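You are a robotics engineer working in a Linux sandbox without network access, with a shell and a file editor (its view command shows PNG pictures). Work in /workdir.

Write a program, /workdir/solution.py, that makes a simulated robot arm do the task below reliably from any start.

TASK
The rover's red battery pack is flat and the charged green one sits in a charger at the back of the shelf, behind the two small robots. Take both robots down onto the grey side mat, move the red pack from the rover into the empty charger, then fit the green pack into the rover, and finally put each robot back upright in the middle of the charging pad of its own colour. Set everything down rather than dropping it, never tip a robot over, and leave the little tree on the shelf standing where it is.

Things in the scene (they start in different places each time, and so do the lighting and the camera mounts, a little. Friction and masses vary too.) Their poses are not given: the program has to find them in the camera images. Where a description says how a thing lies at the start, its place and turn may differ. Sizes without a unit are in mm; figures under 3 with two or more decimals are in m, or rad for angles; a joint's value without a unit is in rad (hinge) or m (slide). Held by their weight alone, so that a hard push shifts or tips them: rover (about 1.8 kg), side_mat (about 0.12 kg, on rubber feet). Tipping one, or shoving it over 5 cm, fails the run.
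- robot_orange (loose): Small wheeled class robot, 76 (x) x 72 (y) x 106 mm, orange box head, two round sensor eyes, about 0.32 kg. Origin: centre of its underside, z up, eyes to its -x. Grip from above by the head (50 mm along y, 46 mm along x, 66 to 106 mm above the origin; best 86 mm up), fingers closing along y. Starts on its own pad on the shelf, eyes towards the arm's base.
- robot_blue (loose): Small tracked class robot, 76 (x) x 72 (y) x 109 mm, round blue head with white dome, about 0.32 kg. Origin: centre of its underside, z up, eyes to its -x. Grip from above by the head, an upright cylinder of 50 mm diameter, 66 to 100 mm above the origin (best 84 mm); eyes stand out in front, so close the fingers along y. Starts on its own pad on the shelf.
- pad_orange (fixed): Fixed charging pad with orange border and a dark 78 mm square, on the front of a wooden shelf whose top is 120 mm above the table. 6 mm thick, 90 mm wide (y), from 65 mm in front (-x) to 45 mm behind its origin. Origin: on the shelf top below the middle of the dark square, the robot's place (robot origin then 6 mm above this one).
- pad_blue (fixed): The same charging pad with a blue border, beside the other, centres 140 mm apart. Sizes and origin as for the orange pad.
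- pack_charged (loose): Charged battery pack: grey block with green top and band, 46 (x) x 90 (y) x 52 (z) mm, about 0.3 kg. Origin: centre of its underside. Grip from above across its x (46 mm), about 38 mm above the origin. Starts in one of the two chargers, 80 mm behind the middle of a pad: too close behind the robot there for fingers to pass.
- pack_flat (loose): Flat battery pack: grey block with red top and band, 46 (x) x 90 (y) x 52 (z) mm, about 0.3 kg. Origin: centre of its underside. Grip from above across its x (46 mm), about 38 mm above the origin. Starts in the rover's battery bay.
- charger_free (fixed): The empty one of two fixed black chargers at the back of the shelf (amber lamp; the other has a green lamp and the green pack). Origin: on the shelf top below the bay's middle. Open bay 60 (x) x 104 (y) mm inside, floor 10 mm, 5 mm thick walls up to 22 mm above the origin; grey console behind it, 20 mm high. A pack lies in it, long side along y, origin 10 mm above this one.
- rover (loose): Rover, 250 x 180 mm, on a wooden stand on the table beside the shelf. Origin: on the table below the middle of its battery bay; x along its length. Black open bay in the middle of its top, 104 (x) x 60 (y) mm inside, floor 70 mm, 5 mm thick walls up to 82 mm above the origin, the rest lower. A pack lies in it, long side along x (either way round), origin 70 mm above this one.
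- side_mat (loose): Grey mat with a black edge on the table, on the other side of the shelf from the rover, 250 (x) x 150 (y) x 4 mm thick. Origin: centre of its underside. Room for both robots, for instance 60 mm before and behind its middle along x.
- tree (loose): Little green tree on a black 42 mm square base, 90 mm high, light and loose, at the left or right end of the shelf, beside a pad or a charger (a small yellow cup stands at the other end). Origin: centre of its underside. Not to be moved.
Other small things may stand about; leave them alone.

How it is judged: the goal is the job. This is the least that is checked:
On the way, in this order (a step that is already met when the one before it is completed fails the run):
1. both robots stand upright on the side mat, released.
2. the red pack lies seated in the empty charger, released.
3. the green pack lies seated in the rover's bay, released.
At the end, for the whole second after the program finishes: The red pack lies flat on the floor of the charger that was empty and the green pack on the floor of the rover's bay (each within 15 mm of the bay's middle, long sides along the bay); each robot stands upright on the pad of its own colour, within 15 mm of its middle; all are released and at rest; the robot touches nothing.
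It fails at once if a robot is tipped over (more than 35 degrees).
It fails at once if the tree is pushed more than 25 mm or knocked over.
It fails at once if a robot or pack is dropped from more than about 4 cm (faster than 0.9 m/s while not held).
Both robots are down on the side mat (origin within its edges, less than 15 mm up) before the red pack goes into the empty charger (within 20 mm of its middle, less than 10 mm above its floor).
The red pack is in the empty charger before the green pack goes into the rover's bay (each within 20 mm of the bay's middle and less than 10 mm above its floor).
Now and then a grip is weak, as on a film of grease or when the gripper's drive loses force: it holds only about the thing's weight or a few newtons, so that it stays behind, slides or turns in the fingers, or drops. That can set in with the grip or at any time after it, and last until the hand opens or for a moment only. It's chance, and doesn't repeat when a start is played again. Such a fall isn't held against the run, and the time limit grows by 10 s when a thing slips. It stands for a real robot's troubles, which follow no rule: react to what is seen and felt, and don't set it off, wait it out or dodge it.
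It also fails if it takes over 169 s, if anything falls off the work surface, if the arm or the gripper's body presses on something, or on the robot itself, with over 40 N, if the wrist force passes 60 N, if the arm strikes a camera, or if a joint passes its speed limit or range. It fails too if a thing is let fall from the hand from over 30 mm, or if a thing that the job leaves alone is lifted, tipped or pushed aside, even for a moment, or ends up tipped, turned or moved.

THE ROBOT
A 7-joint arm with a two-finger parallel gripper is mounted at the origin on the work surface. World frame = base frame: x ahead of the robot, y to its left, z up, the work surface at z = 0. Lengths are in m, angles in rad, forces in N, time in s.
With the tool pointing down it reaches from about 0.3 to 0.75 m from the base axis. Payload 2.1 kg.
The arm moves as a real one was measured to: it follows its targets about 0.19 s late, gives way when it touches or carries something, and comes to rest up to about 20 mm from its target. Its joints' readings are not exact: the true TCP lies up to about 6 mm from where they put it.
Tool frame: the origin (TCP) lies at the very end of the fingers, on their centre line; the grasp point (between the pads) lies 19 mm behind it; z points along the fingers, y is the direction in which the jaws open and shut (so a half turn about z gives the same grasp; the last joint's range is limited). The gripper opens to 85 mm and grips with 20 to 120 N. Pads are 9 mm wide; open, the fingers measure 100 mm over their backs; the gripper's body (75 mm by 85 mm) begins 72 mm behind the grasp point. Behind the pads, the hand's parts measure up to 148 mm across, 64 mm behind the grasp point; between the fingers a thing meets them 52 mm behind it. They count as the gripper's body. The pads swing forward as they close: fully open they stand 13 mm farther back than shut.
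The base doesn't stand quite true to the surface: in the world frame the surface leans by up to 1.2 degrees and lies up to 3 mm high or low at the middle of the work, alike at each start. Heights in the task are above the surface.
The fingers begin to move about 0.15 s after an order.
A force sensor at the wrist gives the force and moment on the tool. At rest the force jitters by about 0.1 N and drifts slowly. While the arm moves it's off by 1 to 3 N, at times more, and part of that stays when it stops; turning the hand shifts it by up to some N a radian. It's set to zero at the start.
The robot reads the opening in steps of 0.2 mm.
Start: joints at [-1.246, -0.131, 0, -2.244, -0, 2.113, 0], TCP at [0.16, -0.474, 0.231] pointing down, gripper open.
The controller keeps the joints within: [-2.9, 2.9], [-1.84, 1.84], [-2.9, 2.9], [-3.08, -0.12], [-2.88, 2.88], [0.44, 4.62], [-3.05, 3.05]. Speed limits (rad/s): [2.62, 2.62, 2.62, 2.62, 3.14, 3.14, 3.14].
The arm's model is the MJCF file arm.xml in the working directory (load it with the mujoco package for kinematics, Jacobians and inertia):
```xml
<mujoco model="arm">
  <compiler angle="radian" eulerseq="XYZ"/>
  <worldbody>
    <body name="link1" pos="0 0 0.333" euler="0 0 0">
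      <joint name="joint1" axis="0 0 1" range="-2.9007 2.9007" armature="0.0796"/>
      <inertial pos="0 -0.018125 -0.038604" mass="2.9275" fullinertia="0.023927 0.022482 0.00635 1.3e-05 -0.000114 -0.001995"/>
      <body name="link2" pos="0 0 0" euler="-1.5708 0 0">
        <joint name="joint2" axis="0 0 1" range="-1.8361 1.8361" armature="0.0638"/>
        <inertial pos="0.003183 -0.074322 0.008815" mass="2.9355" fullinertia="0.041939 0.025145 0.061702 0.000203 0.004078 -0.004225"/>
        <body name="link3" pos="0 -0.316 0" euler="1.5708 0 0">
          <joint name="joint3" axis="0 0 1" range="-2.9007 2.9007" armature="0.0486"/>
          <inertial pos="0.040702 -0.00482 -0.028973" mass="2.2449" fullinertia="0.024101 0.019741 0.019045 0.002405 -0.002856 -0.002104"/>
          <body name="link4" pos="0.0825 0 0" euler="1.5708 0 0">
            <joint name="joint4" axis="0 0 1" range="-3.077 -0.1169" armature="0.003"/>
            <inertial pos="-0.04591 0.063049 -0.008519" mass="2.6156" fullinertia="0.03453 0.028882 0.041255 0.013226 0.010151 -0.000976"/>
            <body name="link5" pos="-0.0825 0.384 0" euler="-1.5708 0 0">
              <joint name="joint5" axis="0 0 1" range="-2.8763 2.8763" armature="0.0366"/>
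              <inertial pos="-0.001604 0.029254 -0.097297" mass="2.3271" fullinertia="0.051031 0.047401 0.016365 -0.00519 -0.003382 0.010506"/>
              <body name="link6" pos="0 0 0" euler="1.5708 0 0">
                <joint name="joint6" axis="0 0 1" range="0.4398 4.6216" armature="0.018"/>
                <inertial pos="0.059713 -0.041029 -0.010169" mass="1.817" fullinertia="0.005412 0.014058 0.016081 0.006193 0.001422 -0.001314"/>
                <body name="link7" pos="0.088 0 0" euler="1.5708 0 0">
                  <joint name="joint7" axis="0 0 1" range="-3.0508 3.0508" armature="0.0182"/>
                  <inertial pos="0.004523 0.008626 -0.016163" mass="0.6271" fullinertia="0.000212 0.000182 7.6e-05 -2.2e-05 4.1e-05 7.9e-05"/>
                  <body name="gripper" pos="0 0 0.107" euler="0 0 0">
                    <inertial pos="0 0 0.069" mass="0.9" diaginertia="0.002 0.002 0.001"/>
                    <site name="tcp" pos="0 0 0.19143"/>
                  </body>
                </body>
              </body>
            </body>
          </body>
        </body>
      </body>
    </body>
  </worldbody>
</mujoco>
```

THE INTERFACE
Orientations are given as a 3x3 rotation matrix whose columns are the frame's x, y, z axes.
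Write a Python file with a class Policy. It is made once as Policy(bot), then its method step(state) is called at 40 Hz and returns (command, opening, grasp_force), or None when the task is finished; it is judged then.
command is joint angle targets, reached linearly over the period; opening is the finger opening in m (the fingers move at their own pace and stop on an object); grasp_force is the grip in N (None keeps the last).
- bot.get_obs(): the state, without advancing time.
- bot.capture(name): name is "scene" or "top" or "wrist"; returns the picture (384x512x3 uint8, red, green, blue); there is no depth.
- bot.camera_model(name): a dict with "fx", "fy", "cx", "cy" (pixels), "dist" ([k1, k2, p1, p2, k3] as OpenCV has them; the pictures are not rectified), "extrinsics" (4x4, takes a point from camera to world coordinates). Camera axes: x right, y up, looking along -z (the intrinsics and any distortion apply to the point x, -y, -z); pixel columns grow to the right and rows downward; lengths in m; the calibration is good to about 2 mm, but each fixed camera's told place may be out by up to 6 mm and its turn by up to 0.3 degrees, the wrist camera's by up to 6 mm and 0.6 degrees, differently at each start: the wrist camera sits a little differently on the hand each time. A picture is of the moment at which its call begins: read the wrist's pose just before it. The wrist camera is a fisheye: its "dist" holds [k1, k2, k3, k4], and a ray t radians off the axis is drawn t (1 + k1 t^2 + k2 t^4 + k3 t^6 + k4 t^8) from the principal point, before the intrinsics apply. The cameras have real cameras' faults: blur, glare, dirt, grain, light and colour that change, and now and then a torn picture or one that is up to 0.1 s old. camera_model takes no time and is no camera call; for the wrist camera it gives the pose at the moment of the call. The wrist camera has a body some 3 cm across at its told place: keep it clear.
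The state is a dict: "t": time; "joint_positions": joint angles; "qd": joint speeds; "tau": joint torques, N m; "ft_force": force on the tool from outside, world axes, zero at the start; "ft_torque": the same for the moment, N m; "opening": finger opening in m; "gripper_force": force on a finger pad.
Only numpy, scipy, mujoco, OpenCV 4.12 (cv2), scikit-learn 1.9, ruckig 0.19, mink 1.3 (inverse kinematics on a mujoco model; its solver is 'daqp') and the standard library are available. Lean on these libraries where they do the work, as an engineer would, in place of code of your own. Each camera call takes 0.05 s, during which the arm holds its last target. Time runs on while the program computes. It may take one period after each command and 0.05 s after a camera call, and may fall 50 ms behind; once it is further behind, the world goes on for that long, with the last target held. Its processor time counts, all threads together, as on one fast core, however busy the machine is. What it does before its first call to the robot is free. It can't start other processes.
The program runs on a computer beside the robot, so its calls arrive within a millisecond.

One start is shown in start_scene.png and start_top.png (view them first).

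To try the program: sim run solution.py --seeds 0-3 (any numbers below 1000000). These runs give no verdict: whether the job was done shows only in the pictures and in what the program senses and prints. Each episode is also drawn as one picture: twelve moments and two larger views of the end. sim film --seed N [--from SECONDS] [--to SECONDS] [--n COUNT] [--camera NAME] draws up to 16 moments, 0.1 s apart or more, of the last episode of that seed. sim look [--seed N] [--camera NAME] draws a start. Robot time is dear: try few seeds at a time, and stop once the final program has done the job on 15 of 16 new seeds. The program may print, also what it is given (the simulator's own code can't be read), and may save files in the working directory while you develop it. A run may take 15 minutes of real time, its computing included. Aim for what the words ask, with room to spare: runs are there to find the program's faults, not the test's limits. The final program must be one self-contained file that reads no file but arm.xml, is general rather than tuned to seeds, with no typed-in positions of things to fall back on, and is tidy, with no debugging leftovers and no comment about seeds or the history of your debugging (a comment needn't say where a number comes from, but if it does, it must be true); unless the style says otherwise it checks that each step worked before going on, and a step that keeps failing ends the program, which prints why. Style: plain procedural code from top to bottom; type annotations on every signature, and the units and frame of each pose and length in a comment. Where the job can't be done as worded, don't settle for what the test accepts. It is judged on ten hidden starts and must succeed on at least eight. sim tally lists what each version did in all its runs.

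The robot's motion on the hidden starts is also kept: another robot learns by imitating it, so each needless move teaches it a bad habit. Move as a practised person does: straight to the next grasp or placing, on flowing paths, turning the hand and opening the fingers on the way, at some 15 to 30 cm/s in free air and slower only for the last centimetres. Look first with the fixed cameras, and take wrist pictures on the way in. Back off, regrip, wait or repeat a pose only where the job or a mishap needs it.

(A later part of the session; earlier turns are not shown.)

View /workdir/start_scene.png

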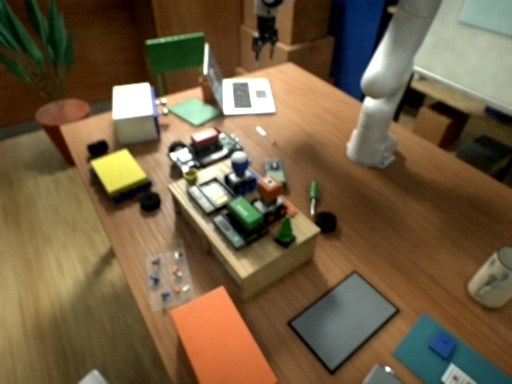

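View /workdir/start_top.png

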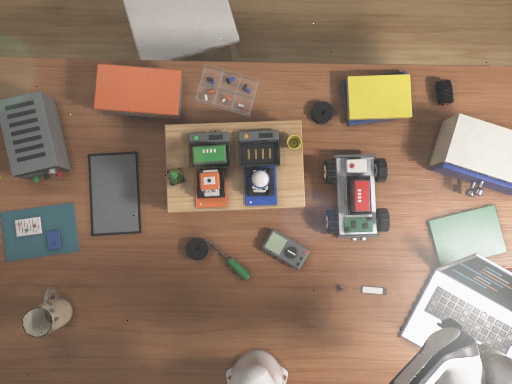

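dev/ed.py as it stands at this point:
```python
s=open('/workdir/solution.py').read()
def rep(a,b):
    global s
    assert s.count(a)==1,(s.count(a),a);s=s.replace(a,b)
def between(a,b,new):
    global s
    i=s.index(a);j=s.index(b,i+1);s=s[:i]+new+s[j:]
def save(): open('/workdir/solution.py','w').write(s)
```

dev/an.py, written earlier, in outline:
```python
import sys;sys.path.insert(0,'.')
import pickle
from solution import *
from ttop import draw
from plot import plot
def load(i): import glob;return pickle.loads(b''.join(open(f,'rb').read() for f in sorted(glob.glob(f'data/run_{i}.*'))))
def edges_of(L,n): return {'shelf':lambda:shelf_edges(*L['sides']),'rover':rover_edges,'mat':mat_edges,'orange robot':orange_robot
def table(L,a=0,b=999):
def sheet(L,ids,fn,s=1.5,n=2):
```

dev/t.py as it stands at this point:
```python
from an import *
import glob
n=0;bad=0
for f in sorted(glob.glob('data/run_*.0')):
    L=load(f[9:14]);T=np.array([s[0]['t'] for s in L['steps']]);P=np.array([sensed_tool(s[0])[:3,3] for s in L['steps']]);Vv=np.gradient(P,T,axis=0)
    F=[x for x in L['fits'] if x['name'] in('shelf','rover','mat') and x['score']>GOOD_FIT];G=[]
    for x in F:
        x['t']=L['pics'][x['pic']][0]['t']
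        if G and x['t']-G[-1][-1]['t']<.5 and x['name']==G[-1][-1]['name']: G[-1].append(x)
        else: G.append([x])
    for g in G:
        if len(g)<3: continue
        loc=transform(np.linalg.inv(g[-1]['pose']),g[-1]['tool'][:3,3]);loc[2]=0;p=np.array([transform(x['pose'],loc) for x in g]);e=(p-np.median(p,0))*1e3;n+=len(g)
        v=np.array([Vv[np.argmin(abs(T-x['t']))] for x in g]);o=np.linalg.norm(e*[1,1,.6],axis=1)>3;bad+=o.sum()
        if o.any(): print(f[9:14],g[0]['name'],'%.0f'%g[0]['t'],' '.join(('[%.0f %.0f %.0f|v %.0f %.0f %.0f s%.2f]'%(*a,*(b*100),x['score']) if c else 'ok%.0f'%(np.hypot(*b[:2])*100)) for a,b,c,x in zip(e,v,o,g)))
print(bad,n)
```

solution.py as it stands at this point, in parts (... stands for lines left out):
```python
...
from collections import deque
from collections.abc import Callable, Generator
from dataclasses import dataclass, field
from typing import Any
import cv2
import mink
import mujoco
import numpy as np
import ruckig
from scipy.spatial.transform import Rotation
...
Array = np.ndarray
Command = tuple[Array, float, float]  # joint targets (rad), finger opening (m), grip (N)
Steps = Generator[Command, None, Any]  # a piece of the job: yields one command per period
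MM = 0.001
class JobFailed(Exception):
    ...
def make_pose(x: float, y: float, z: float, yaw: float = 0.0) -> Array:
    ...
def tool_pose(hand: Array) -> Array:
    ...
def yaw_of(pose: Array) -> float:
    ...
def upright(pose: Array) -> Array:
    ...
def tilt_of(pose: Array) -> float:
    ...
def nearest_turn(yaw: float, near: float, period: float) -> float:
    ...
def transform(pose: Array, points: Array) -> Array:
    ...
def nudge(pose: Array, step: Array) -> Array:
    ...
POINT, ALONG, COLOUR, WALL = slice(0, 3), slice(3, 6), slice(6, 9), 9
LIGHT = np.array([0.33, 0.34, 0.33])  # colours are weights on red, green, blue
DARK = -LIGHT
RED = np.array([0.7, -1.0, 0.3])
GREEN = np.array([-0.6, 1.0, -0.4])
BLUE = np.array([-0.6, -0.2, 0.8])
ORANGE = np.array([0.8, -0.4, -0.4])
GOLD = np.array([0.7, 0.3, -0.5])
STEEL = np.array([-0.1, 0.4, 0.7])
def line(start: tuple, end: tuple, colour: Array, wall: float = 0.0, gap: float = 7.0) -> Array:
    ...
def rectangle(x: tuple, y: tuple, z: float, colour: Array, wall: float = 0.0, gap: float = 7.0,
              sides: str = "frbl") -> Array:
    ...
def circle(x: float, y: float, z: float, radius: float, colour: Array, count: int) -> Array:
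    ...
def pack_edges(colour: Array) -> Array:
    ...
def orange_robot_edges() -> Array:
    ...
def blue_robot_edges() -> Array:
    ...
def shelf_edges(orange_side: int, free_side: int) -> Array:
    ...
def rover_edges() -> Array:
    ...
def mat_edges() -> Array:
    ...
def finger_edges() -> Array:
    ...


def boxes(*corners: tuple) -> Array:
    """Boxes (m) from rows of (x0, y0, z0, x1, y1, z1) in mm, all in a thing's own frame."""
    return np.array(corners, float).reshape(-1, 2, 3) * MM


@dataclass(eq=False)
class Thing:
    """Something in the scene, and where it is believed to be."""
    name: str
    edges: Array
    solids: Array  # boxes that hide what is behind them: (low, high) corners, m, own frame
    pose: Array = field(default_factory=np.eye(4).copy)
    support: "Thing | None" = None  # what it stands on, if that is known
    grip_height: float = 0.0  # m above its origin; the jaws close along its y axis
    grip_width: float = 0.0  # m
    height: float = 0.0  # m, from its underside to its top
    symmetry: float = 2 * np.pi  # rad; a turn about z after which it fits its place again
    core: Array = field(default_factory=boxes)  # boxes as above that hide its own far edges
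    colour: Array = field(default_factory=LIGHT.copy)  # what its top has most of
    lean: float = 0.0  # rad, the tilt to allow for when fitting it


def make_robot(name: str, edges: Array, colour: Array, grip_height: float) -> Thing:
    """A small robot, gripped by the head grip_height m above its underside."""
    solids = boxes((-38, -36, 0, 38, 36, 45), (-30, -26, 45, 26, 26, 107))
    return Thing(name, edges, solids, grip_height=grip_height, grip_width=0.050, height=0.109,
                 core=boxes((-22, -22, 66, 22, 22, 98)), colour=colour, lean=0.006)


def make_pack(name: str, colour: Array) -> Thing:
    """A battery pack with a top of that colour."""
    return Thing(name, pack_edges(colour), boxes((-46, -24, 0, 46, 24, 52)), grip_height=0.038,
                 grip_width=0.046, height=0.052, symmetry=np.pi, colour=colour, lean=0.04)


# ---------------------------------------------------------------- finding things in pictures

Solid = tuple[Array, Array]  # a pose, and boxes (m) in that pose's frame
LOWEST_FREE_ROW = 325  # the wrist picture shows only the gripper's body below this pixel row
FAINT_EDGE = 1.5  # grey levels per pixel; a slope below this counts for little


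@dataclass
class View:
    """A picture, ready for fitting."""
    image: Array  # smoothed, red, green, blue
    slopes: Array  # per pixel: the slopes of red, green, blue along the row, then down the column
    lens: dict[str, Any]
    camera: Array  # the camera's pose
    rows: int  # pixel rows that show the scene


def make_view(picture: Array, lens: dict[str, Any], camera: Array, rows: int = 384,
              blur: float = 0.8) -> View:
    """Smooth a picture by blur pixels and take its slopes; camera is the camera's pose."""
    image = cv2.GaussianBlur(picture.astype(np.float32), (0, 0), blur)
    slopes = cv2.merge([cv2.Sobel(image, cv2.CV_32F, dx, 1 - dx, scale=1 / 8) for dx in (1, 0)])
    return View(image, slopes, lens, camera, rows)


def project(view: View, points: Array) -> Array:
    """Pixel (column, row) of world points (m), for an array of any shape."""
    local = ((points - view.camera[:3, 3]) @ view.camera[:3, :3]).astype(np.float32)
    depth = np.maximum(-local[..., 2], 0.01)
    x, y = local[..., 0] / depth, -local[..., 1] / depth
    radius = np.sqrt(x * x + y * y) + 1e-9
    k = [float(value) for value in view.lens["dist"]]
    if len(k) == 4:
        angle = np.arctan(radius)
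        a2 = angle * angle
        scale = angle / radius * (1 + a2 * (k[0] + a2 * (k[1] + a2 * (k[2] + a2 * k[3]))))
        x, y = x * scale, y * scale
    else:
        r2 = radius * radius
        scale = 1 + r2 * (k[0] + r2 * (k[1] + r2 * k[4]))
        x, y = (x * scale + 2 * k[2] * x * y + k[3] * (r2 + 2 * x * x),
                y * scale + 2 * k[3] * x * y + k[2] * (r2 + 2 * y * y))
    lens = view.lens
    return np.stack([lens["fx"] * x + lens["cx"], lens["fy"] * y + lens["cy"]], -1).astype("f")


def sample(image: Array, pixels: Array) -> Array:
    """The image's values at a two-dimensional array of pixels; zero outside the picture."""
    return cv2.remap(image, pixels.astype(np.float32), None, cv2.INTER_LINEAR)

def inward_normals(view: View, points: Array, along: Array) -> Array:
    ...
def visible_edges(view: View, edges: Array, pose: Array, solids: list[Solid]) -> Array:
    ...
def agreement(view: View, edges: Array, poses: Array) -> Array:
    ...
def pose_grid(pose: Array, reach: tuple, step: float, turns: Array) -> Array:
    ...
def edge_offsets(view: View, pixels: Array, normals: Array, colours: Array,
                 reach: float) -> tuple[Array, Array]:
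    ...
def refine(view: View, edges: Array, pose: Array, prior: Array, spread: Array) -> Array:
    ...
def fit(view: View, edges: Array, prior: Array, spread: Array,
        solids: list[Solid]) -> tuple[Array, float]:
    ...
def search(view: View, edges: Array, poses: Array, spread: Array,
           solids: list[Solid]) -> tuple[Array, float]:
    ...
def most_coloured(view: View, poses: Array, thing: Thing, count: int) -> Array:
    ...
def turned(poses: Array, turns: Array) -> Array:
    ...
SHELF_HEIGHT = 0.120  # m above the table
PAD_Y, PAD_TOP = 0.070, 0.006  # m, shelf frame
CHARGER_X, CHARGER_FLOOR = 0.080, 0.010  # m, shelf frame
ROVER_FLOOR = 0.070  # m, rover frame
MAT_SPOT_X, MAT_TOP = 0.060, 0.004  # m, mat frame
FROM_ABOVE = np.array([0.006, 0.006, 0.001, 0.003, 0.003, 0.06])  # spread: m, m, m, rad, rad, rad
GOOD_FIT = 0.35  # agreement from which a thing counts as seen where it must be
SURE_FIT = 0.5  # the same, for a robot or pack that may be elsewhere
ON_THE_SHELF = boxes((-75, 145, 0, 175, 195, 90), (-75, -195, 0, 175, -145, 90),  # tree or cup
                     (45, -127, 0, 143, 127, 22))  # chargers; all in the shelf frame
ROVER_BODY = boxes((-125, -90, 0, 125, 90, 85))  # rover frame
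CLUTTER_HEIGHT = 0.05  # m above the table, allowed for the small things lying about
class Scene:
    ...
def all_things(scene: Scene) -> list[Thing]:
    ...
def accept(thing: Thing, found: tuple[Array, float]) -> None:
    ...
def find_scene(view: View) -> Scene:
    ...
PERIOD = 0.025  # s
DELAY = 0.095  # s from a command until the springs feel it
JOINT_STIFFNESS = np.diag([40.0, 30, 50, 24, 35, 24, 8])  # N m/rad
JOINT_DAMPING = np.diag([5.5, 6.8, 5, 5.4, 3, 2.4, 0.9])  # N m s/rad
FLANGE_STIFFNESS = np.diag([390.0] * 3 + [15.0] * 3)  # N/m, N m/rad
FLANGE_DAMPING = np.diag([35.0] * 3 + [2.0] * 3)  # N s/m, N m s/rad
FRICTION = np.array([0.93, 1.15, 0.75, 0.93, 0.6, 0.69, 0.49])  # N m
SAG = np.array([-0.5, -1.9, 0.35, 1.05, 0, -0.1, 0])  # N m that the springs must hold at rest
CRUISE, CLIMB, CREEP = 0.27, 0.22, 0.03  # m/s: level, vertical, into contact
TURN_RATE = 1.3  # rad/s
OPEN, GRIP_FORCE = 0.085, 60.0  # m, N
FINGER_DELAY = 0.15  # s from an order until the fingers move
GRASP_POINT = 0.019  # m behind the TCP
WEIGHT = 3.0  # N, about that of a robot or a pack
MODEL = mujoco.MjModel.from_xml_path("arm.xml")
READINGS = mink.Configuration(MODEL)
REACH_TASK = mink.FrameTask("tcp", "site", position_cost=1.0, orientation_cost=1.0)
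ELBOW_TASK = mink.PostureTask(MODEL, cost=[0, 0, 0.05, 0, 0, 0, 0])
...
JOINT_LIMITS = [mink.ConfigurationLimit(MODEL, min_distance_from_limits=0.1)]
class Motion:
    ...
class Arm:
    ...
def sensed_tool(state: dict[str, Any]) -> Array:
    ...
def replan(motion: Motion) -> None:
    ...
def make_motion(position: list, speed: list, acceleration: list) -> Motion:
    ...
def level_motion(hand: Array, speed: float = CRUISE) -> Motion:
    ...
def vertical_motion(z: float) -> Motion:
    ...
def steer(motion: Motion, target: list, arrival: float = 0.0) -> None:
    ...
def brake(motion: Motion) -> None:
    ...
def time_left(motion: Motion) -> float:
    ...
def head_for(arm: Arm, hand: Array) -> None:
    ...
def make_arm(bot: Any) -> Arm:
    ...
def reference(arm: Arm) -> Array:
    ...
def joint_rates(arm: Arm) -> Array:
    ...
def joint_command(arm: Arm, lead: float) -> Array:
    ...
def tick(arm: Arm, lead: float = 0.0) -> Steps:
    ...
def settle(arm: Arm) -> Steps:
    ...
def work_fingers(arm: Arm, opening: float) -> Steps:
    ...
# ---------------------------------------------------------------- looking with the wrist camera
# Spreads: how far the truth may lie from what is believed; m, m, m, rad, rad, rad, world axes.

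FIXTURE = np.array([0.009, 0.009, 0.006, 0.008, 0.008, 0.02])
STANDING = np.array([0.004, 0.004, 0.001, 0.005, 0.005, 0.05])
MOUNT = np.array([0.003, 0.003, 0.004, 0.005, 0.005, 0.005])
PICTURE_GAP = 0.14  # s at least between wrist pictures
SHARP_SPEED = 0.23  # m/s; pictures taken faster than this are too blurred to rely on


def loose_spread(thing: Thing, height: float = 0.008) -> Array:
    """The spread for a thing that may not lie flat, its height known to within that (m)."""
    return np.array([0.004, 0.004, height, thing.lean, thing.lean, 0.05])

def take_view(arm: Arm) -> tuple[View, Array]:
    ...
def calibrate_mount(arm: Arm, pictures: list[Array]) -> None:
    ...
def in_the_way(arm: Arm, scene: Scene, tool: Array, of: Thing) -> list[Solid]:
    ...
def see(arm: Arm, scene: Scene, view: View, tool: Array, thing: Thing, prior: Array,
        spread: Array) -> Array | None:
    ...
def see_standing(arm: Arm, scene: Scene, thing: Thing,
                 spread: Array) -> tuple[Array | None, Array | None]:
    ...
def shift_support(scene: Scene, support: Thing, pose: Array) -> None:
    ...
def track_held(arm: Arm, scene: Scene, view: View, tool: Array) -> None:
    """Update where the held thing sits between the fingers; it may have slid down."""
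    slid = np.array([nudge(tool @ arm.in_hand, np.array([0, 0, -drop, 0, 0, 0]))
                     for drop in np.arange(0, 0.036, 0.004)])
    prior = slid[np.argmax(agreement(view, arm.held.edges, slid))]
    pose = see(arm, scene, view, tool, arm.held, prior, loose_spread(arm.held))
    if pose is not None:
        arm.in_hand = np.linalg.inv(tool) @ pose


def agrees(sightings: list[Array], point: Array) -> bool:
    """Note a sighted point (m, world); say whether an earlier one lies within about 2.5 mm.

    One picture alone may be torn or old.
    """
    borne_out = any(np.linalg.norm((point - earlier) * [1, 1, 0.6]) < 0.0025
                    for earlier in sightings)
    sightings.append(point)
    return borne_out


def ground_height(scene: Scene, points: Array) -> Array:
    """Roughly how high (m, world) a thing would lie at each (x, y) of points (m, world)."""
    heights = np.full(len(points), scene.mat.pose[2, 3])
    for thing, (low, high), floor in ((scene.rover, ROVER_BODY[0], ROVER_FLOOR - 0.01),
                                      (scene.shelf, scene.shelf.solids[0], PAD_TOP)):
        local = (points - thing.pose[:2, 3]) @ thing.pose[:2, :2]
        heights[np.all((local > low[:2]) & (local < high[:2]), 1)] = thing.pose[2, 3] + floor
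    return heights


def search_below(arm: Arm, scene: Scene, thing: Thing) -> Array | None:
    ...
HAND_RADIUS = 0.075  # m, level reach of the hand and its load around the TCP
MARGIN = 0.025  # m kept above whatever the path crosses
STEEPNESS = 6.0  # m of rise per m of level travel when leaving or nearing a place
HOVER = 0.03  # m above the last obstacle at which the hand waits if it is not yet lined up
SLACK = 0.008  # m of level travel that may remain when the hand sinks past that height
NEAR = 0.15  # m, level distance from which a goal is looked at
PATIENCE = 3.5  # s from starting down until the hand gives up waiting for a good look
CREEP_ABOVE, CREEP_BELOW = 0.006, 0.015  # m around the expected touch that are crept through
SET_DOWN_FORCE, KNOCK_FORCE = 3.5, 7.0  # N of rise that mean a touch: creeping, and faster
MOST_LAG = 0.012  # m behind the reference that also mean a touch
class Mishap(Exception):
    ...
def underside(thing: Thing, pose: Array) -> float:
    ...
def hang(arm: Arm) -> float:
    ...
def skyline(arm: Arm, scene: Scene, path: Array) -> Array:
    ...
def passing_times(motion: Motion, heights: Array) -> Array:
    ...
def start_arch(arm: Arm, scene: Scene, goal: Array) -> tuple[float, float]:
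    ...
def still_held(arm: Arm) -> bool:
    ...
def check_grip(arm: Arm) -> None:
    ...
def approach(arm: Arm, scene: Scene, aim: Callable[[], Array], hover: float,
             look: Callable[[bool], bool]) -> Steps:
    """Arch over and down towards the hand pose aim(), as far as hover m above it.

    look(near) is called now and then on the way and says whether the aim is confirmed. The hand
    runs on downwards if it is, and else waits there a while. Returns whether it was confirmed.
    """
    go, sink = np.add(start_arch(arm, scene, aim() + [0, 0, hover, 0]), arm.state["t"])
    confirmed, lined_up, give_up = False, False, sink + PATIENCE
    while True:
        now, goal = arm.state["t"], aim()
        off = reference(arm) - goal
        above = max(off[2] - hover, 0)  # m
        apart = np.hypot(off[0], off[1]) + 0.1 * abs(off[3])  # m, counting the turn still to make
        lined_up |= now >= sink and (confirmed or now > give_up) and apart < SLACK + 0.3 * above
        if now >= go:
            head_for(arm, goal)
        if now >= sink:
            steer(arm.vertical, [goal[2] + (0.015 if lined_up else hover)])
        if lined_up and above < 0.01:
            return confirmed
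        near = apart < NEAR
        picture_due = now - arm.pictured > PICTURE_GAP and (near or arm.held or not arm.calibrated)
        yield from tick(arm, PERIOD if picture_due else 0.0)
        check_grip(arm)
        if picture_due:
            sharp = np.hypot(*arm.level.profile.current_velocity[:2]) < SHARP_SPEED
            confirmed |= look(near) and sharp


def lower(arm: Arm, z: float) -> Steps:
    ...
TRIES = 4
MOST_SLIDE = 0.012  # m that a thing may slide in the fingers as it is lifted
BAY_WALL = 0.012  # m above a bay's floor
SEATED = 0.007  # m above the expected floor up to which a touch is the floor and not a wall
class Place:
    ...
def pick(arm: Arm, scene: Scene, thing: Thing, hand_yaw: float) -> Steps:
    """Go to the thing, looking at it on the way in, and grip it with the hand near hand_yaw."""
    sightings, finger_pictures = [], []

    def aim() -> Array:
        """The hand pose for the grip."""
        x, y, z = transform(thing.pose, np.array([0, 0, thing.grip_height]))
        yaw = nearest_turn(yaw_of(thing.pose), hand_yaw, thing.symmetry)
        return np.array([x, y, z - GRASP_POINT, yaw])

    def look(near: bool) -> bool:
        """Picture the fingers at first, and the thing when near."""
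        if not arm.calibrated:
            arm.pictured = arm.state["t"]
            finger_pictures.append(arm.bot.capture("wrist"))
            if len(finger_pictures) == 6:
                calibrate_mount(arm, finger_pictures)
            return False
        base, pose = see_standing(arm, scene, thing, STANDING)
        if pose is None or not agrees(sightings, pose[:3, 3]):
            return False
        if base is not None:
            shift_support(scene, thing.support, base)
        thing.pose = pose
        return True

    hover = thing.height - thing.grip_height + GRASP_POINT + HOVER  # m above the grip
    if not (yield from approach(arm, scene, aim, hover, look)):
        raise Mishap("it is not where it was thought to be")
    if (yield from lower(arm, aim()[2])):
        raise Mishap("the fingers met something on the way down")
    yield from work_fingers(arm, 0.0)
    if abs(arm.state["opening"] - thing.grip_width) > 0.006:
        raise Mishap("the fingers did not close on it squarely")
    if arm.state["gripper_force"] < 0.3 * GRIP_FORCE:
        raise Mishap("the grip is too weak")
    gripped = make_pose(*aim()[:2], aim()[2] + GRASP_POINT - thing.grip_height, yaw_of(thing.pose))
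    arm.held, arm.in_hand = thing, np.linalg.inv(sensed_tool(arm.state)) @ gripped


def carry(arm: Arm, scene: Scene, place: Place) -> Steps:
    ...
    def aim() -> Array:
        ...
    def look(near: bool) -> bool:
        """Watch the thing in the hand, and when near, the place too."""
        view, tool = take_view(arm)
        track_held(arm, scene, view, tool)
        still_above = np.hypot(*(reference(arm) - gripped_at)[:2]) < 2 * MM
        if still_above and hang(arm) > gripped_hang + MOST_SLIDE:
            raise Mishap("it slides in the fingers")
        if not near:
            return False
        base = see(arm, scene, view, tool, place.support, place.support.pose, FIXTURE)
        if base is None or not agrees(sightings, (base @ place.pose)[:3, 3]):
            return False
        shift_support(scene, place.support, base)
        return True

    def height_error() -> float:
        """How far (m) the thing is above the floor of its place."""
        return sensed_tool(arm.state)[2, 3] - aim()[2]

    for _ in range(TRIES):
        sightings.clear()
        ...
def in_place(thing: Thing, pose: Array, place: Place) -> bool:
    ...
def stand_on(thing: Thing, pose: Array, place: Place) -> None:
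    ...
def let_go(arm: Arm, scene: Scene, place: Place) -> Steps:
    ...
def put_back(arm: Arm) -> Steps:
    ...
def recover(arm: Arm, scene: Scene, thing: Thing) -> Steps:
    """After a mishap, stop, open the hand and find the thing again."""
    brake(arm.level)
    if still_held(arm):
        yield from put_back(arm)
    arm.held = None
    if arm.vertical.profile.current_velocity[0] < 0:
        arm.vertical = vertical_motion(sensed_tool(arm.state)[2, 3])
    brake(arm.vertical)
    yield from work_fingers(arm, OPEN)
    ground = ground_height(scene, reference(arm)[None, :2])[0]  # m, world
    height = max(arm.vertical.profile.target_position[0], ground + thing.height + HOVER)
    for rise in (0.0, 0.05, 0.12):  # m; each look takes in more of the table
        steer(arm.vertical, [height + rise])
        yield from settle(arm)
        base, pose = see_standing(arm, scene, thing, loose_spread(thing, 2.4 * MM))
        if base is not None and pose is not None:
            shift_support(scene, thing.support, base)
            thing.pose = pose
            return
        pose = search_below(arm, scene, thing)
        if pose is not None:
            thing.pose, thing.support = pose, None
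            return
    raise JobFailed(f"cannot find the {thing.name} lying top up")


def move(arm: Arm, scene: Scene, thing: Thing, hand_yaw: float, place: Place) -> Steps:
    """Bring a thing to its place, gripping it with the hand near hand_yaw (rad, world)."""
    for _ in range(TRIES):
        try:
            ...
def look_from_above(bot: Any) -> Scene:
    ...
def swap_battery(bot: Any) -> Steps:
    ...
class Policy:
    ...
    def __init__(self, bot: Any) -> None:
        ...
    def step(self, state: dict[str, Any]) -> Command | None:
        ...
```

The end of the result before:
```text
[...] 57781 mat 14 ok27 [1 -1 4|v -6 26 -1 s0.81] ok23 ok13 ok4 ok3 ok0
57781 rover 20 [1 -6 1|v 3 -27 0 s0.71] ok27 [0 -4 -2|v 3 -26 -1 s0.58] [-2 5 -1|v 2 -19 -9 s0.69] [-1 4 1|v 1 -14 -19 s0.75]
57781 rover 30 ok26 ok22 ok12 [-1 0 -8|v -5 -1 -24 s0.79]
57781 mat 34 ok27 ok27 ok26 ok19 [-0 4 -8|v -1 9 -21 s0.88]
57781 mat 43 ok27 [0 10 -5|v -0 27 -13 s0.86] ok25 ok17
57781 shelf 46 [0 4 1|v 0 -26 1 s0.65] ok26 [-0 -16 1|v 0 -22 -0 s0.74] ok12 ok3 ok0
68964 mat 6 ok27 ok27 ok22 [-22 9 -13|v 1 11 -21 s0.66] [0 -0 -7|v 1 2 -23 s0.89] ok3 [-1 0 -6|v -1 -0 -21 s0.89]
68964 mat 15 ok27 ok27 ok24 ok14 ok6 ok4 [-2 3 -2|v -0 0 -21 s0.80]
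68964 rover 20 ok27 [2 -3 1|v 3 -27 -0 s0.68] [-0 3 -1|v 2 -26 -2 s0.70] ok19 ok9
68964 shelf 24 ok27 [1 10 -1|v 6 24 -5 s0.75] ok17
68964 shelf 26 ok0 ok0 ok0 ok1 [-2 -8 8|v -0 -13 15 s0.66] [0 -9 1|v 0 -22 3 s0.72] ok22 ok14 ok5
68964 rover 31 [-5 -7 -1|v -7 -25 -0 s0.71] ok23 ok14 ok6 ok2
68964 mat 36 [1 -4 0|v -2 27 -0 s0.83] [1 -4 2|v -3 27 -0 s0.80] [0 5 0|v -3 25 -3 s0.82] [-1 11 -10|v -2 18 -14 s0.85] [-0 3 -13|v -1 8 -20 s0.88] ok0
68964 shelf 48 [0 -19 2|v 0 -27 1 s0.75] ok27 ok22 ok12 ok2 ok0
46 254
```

```bash
cd /workdir; cat > dev/e10.py <<'E'
from ed import *
between('def agrees','def ground_height','''@dataclass
class Sighting:
    """What one wrist picture says of where the hand should go."""
    base: Array | None  # the support's pose, if it showed
    pose: Array  # the pose of the thing to grip, or of the place
    trail: Array  # m; how much further on its landmarks would lie if the picture were old


def landmarks(pose: Array) -> Array:
    """A pose as lengths (m, world) to compare: its origin, height played down, and its heading."""
    return np.r_[pose[:3, 3] * [1, 1, 0.6], 0.05 * pose[:2, 0]]


def make_sighting(arm: Arm, base: Array | None, pose: Array) -> Sighting:
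    """A sighting from the picture just taken, with the hand's recent motion as its trail."""
    earlier = {"joint_positions": arm.state["joint_positions"] - TRAIL_TIME * arm.state["qd"]}
    motion = sensed_tool(arm.state) @ np.linalg.inv(sensed_tool(earlier))
    return Sighting(base, pose, landmarks(motion @ pose) - landmarks(pose))


def consensus(sightings: list[Sighting]) -> tuple[Sighting, bool]:
    """The sighting that the others bear out best, and whether any of them agrees with it.

    An old picture puts things further on in the direction in which the hand moves. So a sighting
    that lies further on says nothing against another, but one that lies further back does.
    """
    marks = np.array([landmarks(sighting.pose) for sighting in sightings])
    trails = np.array([sighting.trail for sighting in sightings])
    tolerance = 2.5 * MM + 0.03 * np.linalg.norm(trails, axis=1)  # m; fast pictures are blurred
    gaps = marks - marks[:, None]  # from each candidate (rows) to each sighting
    unexplained = gaps - np.clip(gaps, np.minimum(trails, 0), np.maximum(trails, 0))
    votes = np.sum(np.linalg.norm(gaps, axis=2) < tolerance, 1)
    against = np.sum(np.linalg.norm(unexplained, axis=2) >= tolerance, 1)
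    best = np.argmax(votes - 1.5 * against + 0.01 * np.arange(len(marks)))  # ties go to the latest
    return sightings[best], bool(votes[best] >= 2)


''')
rep('''SHARP_SPEED = ''','''TRAIL_TIME = 0.2  # s at the present speed; covers a picture 0.1 s old while the hand slows down
SHARP_SPEED = ''')
between('''        if pose is None or not agrees(''','    hover = thing','''        if pose is not None:
            sightings.append(make_sighting(arm, base, pose))
        if len(sightings) < 2:
            return False
        best, agreed = consensus(sightings)
        if best.base is not None:
            shift_support(scene, thing.support, best.base)
        thing.pose = best.pose
        return agreed

''')
between('''        if base is None or not agrees(''','    def height_error','''        if base is not None:
            sightings.append(make_sighting(arm, base, base @ place.pose))
        if len(sightings) < 2:
            return False
        best, agreed = consensus(sightings)
        shift_support(scene, place.support, best.base)
        return agreed

''')
rep('confirmed |= look(near) and sharp','confirmed = look(near) and sharp')
save()
E
python dev/e10.py; awk 'length>100{print FILENAME": "FNR}' solution.py; cat > dev/t.py <<'E'
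from an import *
rng=np.random.default_rng(0);old=[];new=[];wait=0
for k in range(20000):
    S=[];pts=[];po=None;vs=[.27,.27,.25,.17,.08,.02,0,0,0,0][rng.integers(2):];done=0
    for i,v in enumerate(vs):
        e=rng.normal(size=3)*(.0006+.004*v)
        if rng.random()<.17: e[1]+=rng.choice([.033,.066,.1])*min(v+.025*(v>0),.27)
        p=make_pose(*e);S.append(Sighting(None,p,np.array([0,.2*v,0,0,0])))
        if v>=.08:
            if any(np.linalg.norm((e-q)*[1,1,.6])<.0025 for q in pts): po=e
            pts.append(e)
        if v<=.08:
            b,ok=consensus(S)
            if ok: new.append(np.hypot(*b.pose[:2,3]));wait+=v<.08;break
    if po is not None: old.append(np.hypot(*po[:2]))
print('share over 6 mm: pairwise %.4f vote %.4f; waits %.3f'%(np.mean(np.array(old)>.006),np.mean(np.array(new)>.006),wait/20000))
E
python dev/t.py; rm data/run_*; time sim run solution.py --seeds 300-307 | grep -v " is on\| is in"
```

```text
share over 6 mm: pairwise 0.0138 vote 0.0021; waits 0.031
seed 300: ran (55.3 s, 0.45 s of it while the program computed)
  peaks (forces smoothed over 0.04 s; joint_speed as a share of its limit): {'wrist_N': 7.75, 'joint_speed': 0.64}
  printed:
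    20.5 s: trouble with the red pack: it slides in the fingers.
    The red pack has slid out of the fingers.
    23.5 s: trouble with the red pack: it slipped out of the fingers.
seed 301: ran (49.66 s, 0.43 s of it while the program computed)
  peaks (forces smoothed over 0.04 s; joint_speed as a share of its limit): {'wrist_N': 7.13, 'joint_speed': 0.35}
  printed:
seed 302: ran (53.17 s, 0.47 s of it while the program computed)
  peaks (forces smoothed over 0.04 s; joint_speed as a share of its limit): {'wrist_N': 7.95, 'joint_speed': 0.35}
  printed:
    44.6 s: trouble with the orange robot: it slipped out of the fingers.
seed 303: ran (55.75 s, 0.45 s of it while the program computed)
  peaks (forces smoothed over 0.04 s; joint_speed as a share of its limit): {'wrist_N': 7.74, 'joint_speed': 0.41}
  printed:
    12.3 s: trouble with the blue robot: it slipped out of the fingers.
    29.8 s: trouble with the green pack: it is not where it was thought to be.
seed 304: ran (53.14 s, 0.59 s of it while the program computed)
  peaks (forces smoothed over 0.04 s; joint_speed as a share of its limit): {'wrist_N': 7.59, 'joint_speed': 0.62}
  printed:
    27.6 s: trouble with the green pack: it slides in the fingers.
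    The green pack has slid out of the fingers.
seed 305: ran (53.2 s, 0.4 s of it while the program computed)
  peaks (forces smoothed over 0.04 s; joint_speed as a share of its limit): {'wrist_N': 6.82, 'joint_speed': 0.4}
  printed:
    44.3 s: trouble with the orange robot: it slides in the fingers.
    The orange robot has slid out of the fingers.
seed 306: ran (52.83 s, 0.56 s of it while the program computed)
  peaks (forces smoothed over 0.04 s; joint_speed as a share of its limit): {'wrist_N': 7.18, 'joint_speed': 0.6}
  printed:
    21.3 s: trouble with the red pack: it slipped out of the fingers.
seed 307: ran (50.9 s, 0.5 s of it while the program computed)
  peaks (forces smoothed over 0.04 s; joint_speed as a share of its limit): {'wrist_N': 8.36, 'joint_speed': 0.34}
  printed:
seed 300 drawn, picture: /workdir/pics/film_98_300.png
seed 301 drawn, picture: /workdir/pics/film_98_301.png
seed 302 drawn, picture: /workdir/pics/film_98_302.png
seed 303 drawn, picture: /workdir/pics/film_98_303.png
seed 304 drawn, picture: /workdir/pics/film_98_304.png
seed 305 drawn, picture: /workdir/pics/film_98_305.png
seed 306 drawn, picture: /workdir/pics/film_98_306.png
seed 307 drawn, picture: /workdir/pics/film_98_307.png
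8 run

real	7m8.442s
user	0m0.047s
sys	0m0.015s
```

```bash
cd /workdir; cat > dev/e11.py <<'E'
from ed import *
rep('''        lined_up |= now >= sink and (confirmed or now > give_up) and apart < SLACK + 0.3 * above
''','''        lined_up = (now >= sink and (confirmed or now > give_up)
                    and (lined_up or apart < SLACK + 0.3 * above))
''')
save()
E
python dev/e11.py; sim run solution.py --seeds 400-407 > data/f1.txt; grep -v " is on the\| is in\|printed" data/f1.txt
```

```text
seed 400: ran (49.87 s, 0.54 s of it while the program computed)
  peaks (forces smoothed over 0.04 s; joint_speed as a share of its limit): {'wrist_N': 8.15, 'joint_speed': 0.62}
    39.6 s: the orange robot is on its pad.
    47.6 s: the blue robot is on its pad.
seed 401: ran (54.53 s, 0.62 s of it while the program computed)
  peaks (forces smoothed over 0.04 s; joint_speed as a share of its limit): {'wrist_N': 7.98, 'joint_speed': 0.34}
    28.8 s: trouble with the green pack: it slides in the fingers.
    The green pack has slid out of the fingers.
    44.2 s: the orange robot is on its pad.
    52.2 s: the blue robot is on its pad.
seed 402: ran (50.65 s, 0.55 s of it while the program computed)
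  peaks (forces smoothed over 0.04 s; joint_speed as a share of its limit): {'wrist_N': 6.92, 'joint_speed': 0.62}
    40.5 s: the orange robot is on its pad.
    48.4 s: the blue robot is on its pad.
seed 403: ran (50.55 s, 0.62 s of it while the program computed)
  peaks (forces smoothed over 0.04 s; joint_speed as a share of its limit): {'wrist_N': 9.29, 'joint_speed': 0.62}
    40.4 s: the orange robot is on its pad.
    48.2 s: the blue robot is on its pad.
seed 404: ran (51.02 s, 0.57 s of it while the program computed)
  peaks (forces smoothed over 0.04 s; joint_speed as a share of its limit): {'wrist_N': 18.36, 'joint_speed': 0.61}
    40.5 s: the blue robot is on its pad.
    48.7 s: the orange robot is on its pad.
seed 405: ran (49.24 s, 0.52 s of it while the program computed)
  peaks (forces smoothed over 0.04 s; joint_speed as a share of its limit): {'wrist_N': 7.36, 'joint_speed': 0.63}
    39.1 s: the orange robot is on its pad.
    47.0 s: the blue robot is on its pad.
seed 406: ran (50.59 s, 0.44 s of it while the program computed)
  peaks (forces smoothed over 0.04 s; joint_speed as a share of its limit): {'wrist_N': 8.54, 'joint_speed': 0.34}
    40.4 s: the orange robot is on its pad.
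    48.3 s: the blue robot is on its pad.
seed 407: ran (50.43 s, 0.38 s of it while the program computed)
  peaks (forces smoothed over 0.04 s; joint_speed as a share of its limit): {'wrist_N': 9.33, 'joint_speed': 0.62}
    40.1 s: the blue robot is on its pad.
    48.1 s: the orange robot is on its pad.
seed 400 drawn, picture: /workdir/pics/film_106_400.png
seed 401 drawn, picture: /workdir/pics/film_106_401.png
seed 402 drawn, picture: /workdir/pics/film_106_402.png
seed 403 drawn, picture: /workdir/pics/film_106_403.png
seed 404 drawn, picture: /workdir/pics/film_106_404.png
seed 405 drawn, picture: /workdir/pics/film_106_405.png
seed 406 drawn, picture: /workdir/pics/film_106_406.png
seed 407 drawn, picture: /workdir/pics/film_106_407.png
8 run
```

```bash
cd /workdir; sim run solution.py --seeds 408-415 > data/f2.txt; grep -v " is on the\| is in\|printed\|drawn" data/f2.txt; python - <<'E'
import cv2,numpy as np,glob
for k,r in enumerate((range(400,408),range(408,416))):
    o=[cv2.resize(cv2.imread(glob.glob(f'pics/film_*_{s}.png')[0])[675:],None,fx=.75,fy=.75,interpolation=cv2.INTER_AREA) for s in r]
    cv2.imwrite(f'data/end{k}.png',np.vstack([np.hstack(o[i:i+2]) for i in range(0,8,2)]))
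E
sim tally solution.py; grep -A9 "seed 404: ran" data/f1.txt
```

View /workdir/data/end0.png

View /workdir/data/end1.png

```text
seed 408: ran (52.01 s, 0.48 s of it while the program computed)
  peaks (forces smoothed over 0.04 s; joint_speed as a share of its limit): {'wrist_N': 7.14, 'joint_speed': 0.38}
    41.7 s: the blue robot is on its pad.
    49.7 s: the orange robot is on its pad.
seed 409: ran (58.02 s, 0.54 s of it while the program computed)
  peaks (forces smoothed over 0.04 s; joint_speed as a share of its limit): {'wrist_N': 8.93, 'joint_speed': 0.59}
    27.5 s: trouble with the green pack: it slipped out of the fingers.
    43.0 s: the orange robot is on its pad.
    47.1 s: trouble with the blue robot: it slides in the fingers.
    55.7 s: the blue robot is on its pad.
seed 410: ran (50.63 s, 0.47 s of it while the program computed)
  peaks (forces smoothed over 0.04 s; joint_speed as a share of its limit): {'wrist_N': 7.11, 'joint_speed': 0.33}
    40.3 s: the orange robot is on its pad.
    48.4 s: the blue robot is on its pad.
seed 411: ran (53.2 s, 0.42 s of it while the program computed)
  peaks (forces smoothed over 0.04 s; joint_speed as a share of its limit): {'wrist_N': 6.74, 'joint_speed': 0.34}
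    40.2 s: the orange robot is on its pad.
    44.5 s: trouble with the blue robot: it slides in the fingers.
    The blue robot has slid out of the fingers.
    50.9 s: the blue robot is on its pad.
seed 412: ran (51.15 s, 0.47 s of it while the program computed)
  peaks (forces smoothed over 0.04 s; joint_speed as a share of its limit): {'wrist_N': 9.45, 'joint_speed': 0.28}
    41.0 s: the orange robot is on its pad.
    48.9 s: the blue robot is on its pad.
seed 413: ran (50.2 s, 0.47 s of it while the program computed)
  peaks (forces smoothed over 0.04 s; joint_speed as a share of its limit): {'wrist_N': 6.82, 'joint_speed': 0.6}
    39.8 s: the orange robot is on its pad.
    47.9 s: the blue robot is on its pad.
seed 414: ran (51.04 s, 0.67 s of it while the program computed)
  peaks (forces smoothed over 0.04 s; joint_speed as a share of its limit): {'wrist_N': 7.7, 'joint_speed': 0.37}
    41.1 s: the blue robot is on its pad.
    48.8 s: the orange robot is on its pad.
seed 415: ran (50.65 s, 0.45 s of it while the program computed)
  peaks (forces smoothed over 0.04 s; joint_speed as a share of its limit): {'wrist_N': 8.63, 'joint_speed': 0.31}
    40.5 s: the orange robot is on its pad.
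    48.4 s: the blue robot is on its pad.
8 run
versions 1-1: 2 runs
version 2, dev/cap.py: 14 runs, on seeds 2-15; peak wrist force 0 N, highest fall 0 mm, largest shift of a thing to be left alone 0 mm
version 3, dev/survey.py: 1 runs, on seeds 1; peak wrist force 1 N, highest fall 0 mm, largest shift of a thing to be left alone 0 mm
version 4, dev/logged.py: 1 runs, on seeds 1; peak wrist force 14 N, highest fall 1 mm, largest shift of a thing to be left alone 0 mm
version 5, dev/logged.py: 4 runs, on seeds 1-4; peak wrist force 8 N, highest fall 0 mm, largest shift of a thing to be left alone 0 mm
version 6, dev/logged.py: 4 runs, on seeds 2-5; peak wrist force 8 N, highest fall 0 mm, largest shift of a thing to be left alone 0 mm
version 7, dev/logged.py: 8 runs, on seeds 6-13; peak wrist force 9 N, highest fall 18 mm, largest shift of a thing to be left alone 0 mm
version 8, dev/cap.py: 40 runs, on seeds 100-139; peak wrist force 0 N, highest fall 0 mm, largest shift of a thing to be left alone 0 mm
version 9, dev/logged.py: 4 runs, on seeds 6-9; peak wrist force 16 N, highest fall 77 mm, largest shift of a thing to be left alone 0 mm
version 10, solution.py: 8 runs, on seeds 200-207; peak wrist force 10 N, highest fall 1 mm, largest shift of a thing to be left alone 0 mm
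version 11, dev/logged.py: 4 runs, on seeds 201,203,205-206; peak wrist force 10 N, highest fall 0 mm, largest shift of a thing to be left alone 0 mm
version 12, solution.py: 8 runs, on seeds 300-307; peak wrist force 8 N, highest fall 3 mm, largest shift of a thing to be left alone 0 mm
version 13, solution.py as it stands: 16 runs, on seeds 400-415; peak wrist force 18 N, highest fall 3 mm, largest shift of a thing to be left alone 2 mm
seed 404: ran (51.02 s, 0.57 s of it while the program computed)
  peaks (forces smoothed over 0.04 s; joint_speed as a share of its limit): {'wrist_N': 18.36, 'joint_speed': 0.61}
  printed:
    9.4 s: the orange robot is on the mat.
    17.1 s: the blue robot is on the mat.
    25.6 s: the red pack is in the empty charger.
    31.7 s: the green pack is in the rover.
    40.5 s: the blue robot is on its pad.
    48.7 s: the orange robot is on its pad.
seed 405: ran (49.24 s, 0.52 s of it while the program computed)
```

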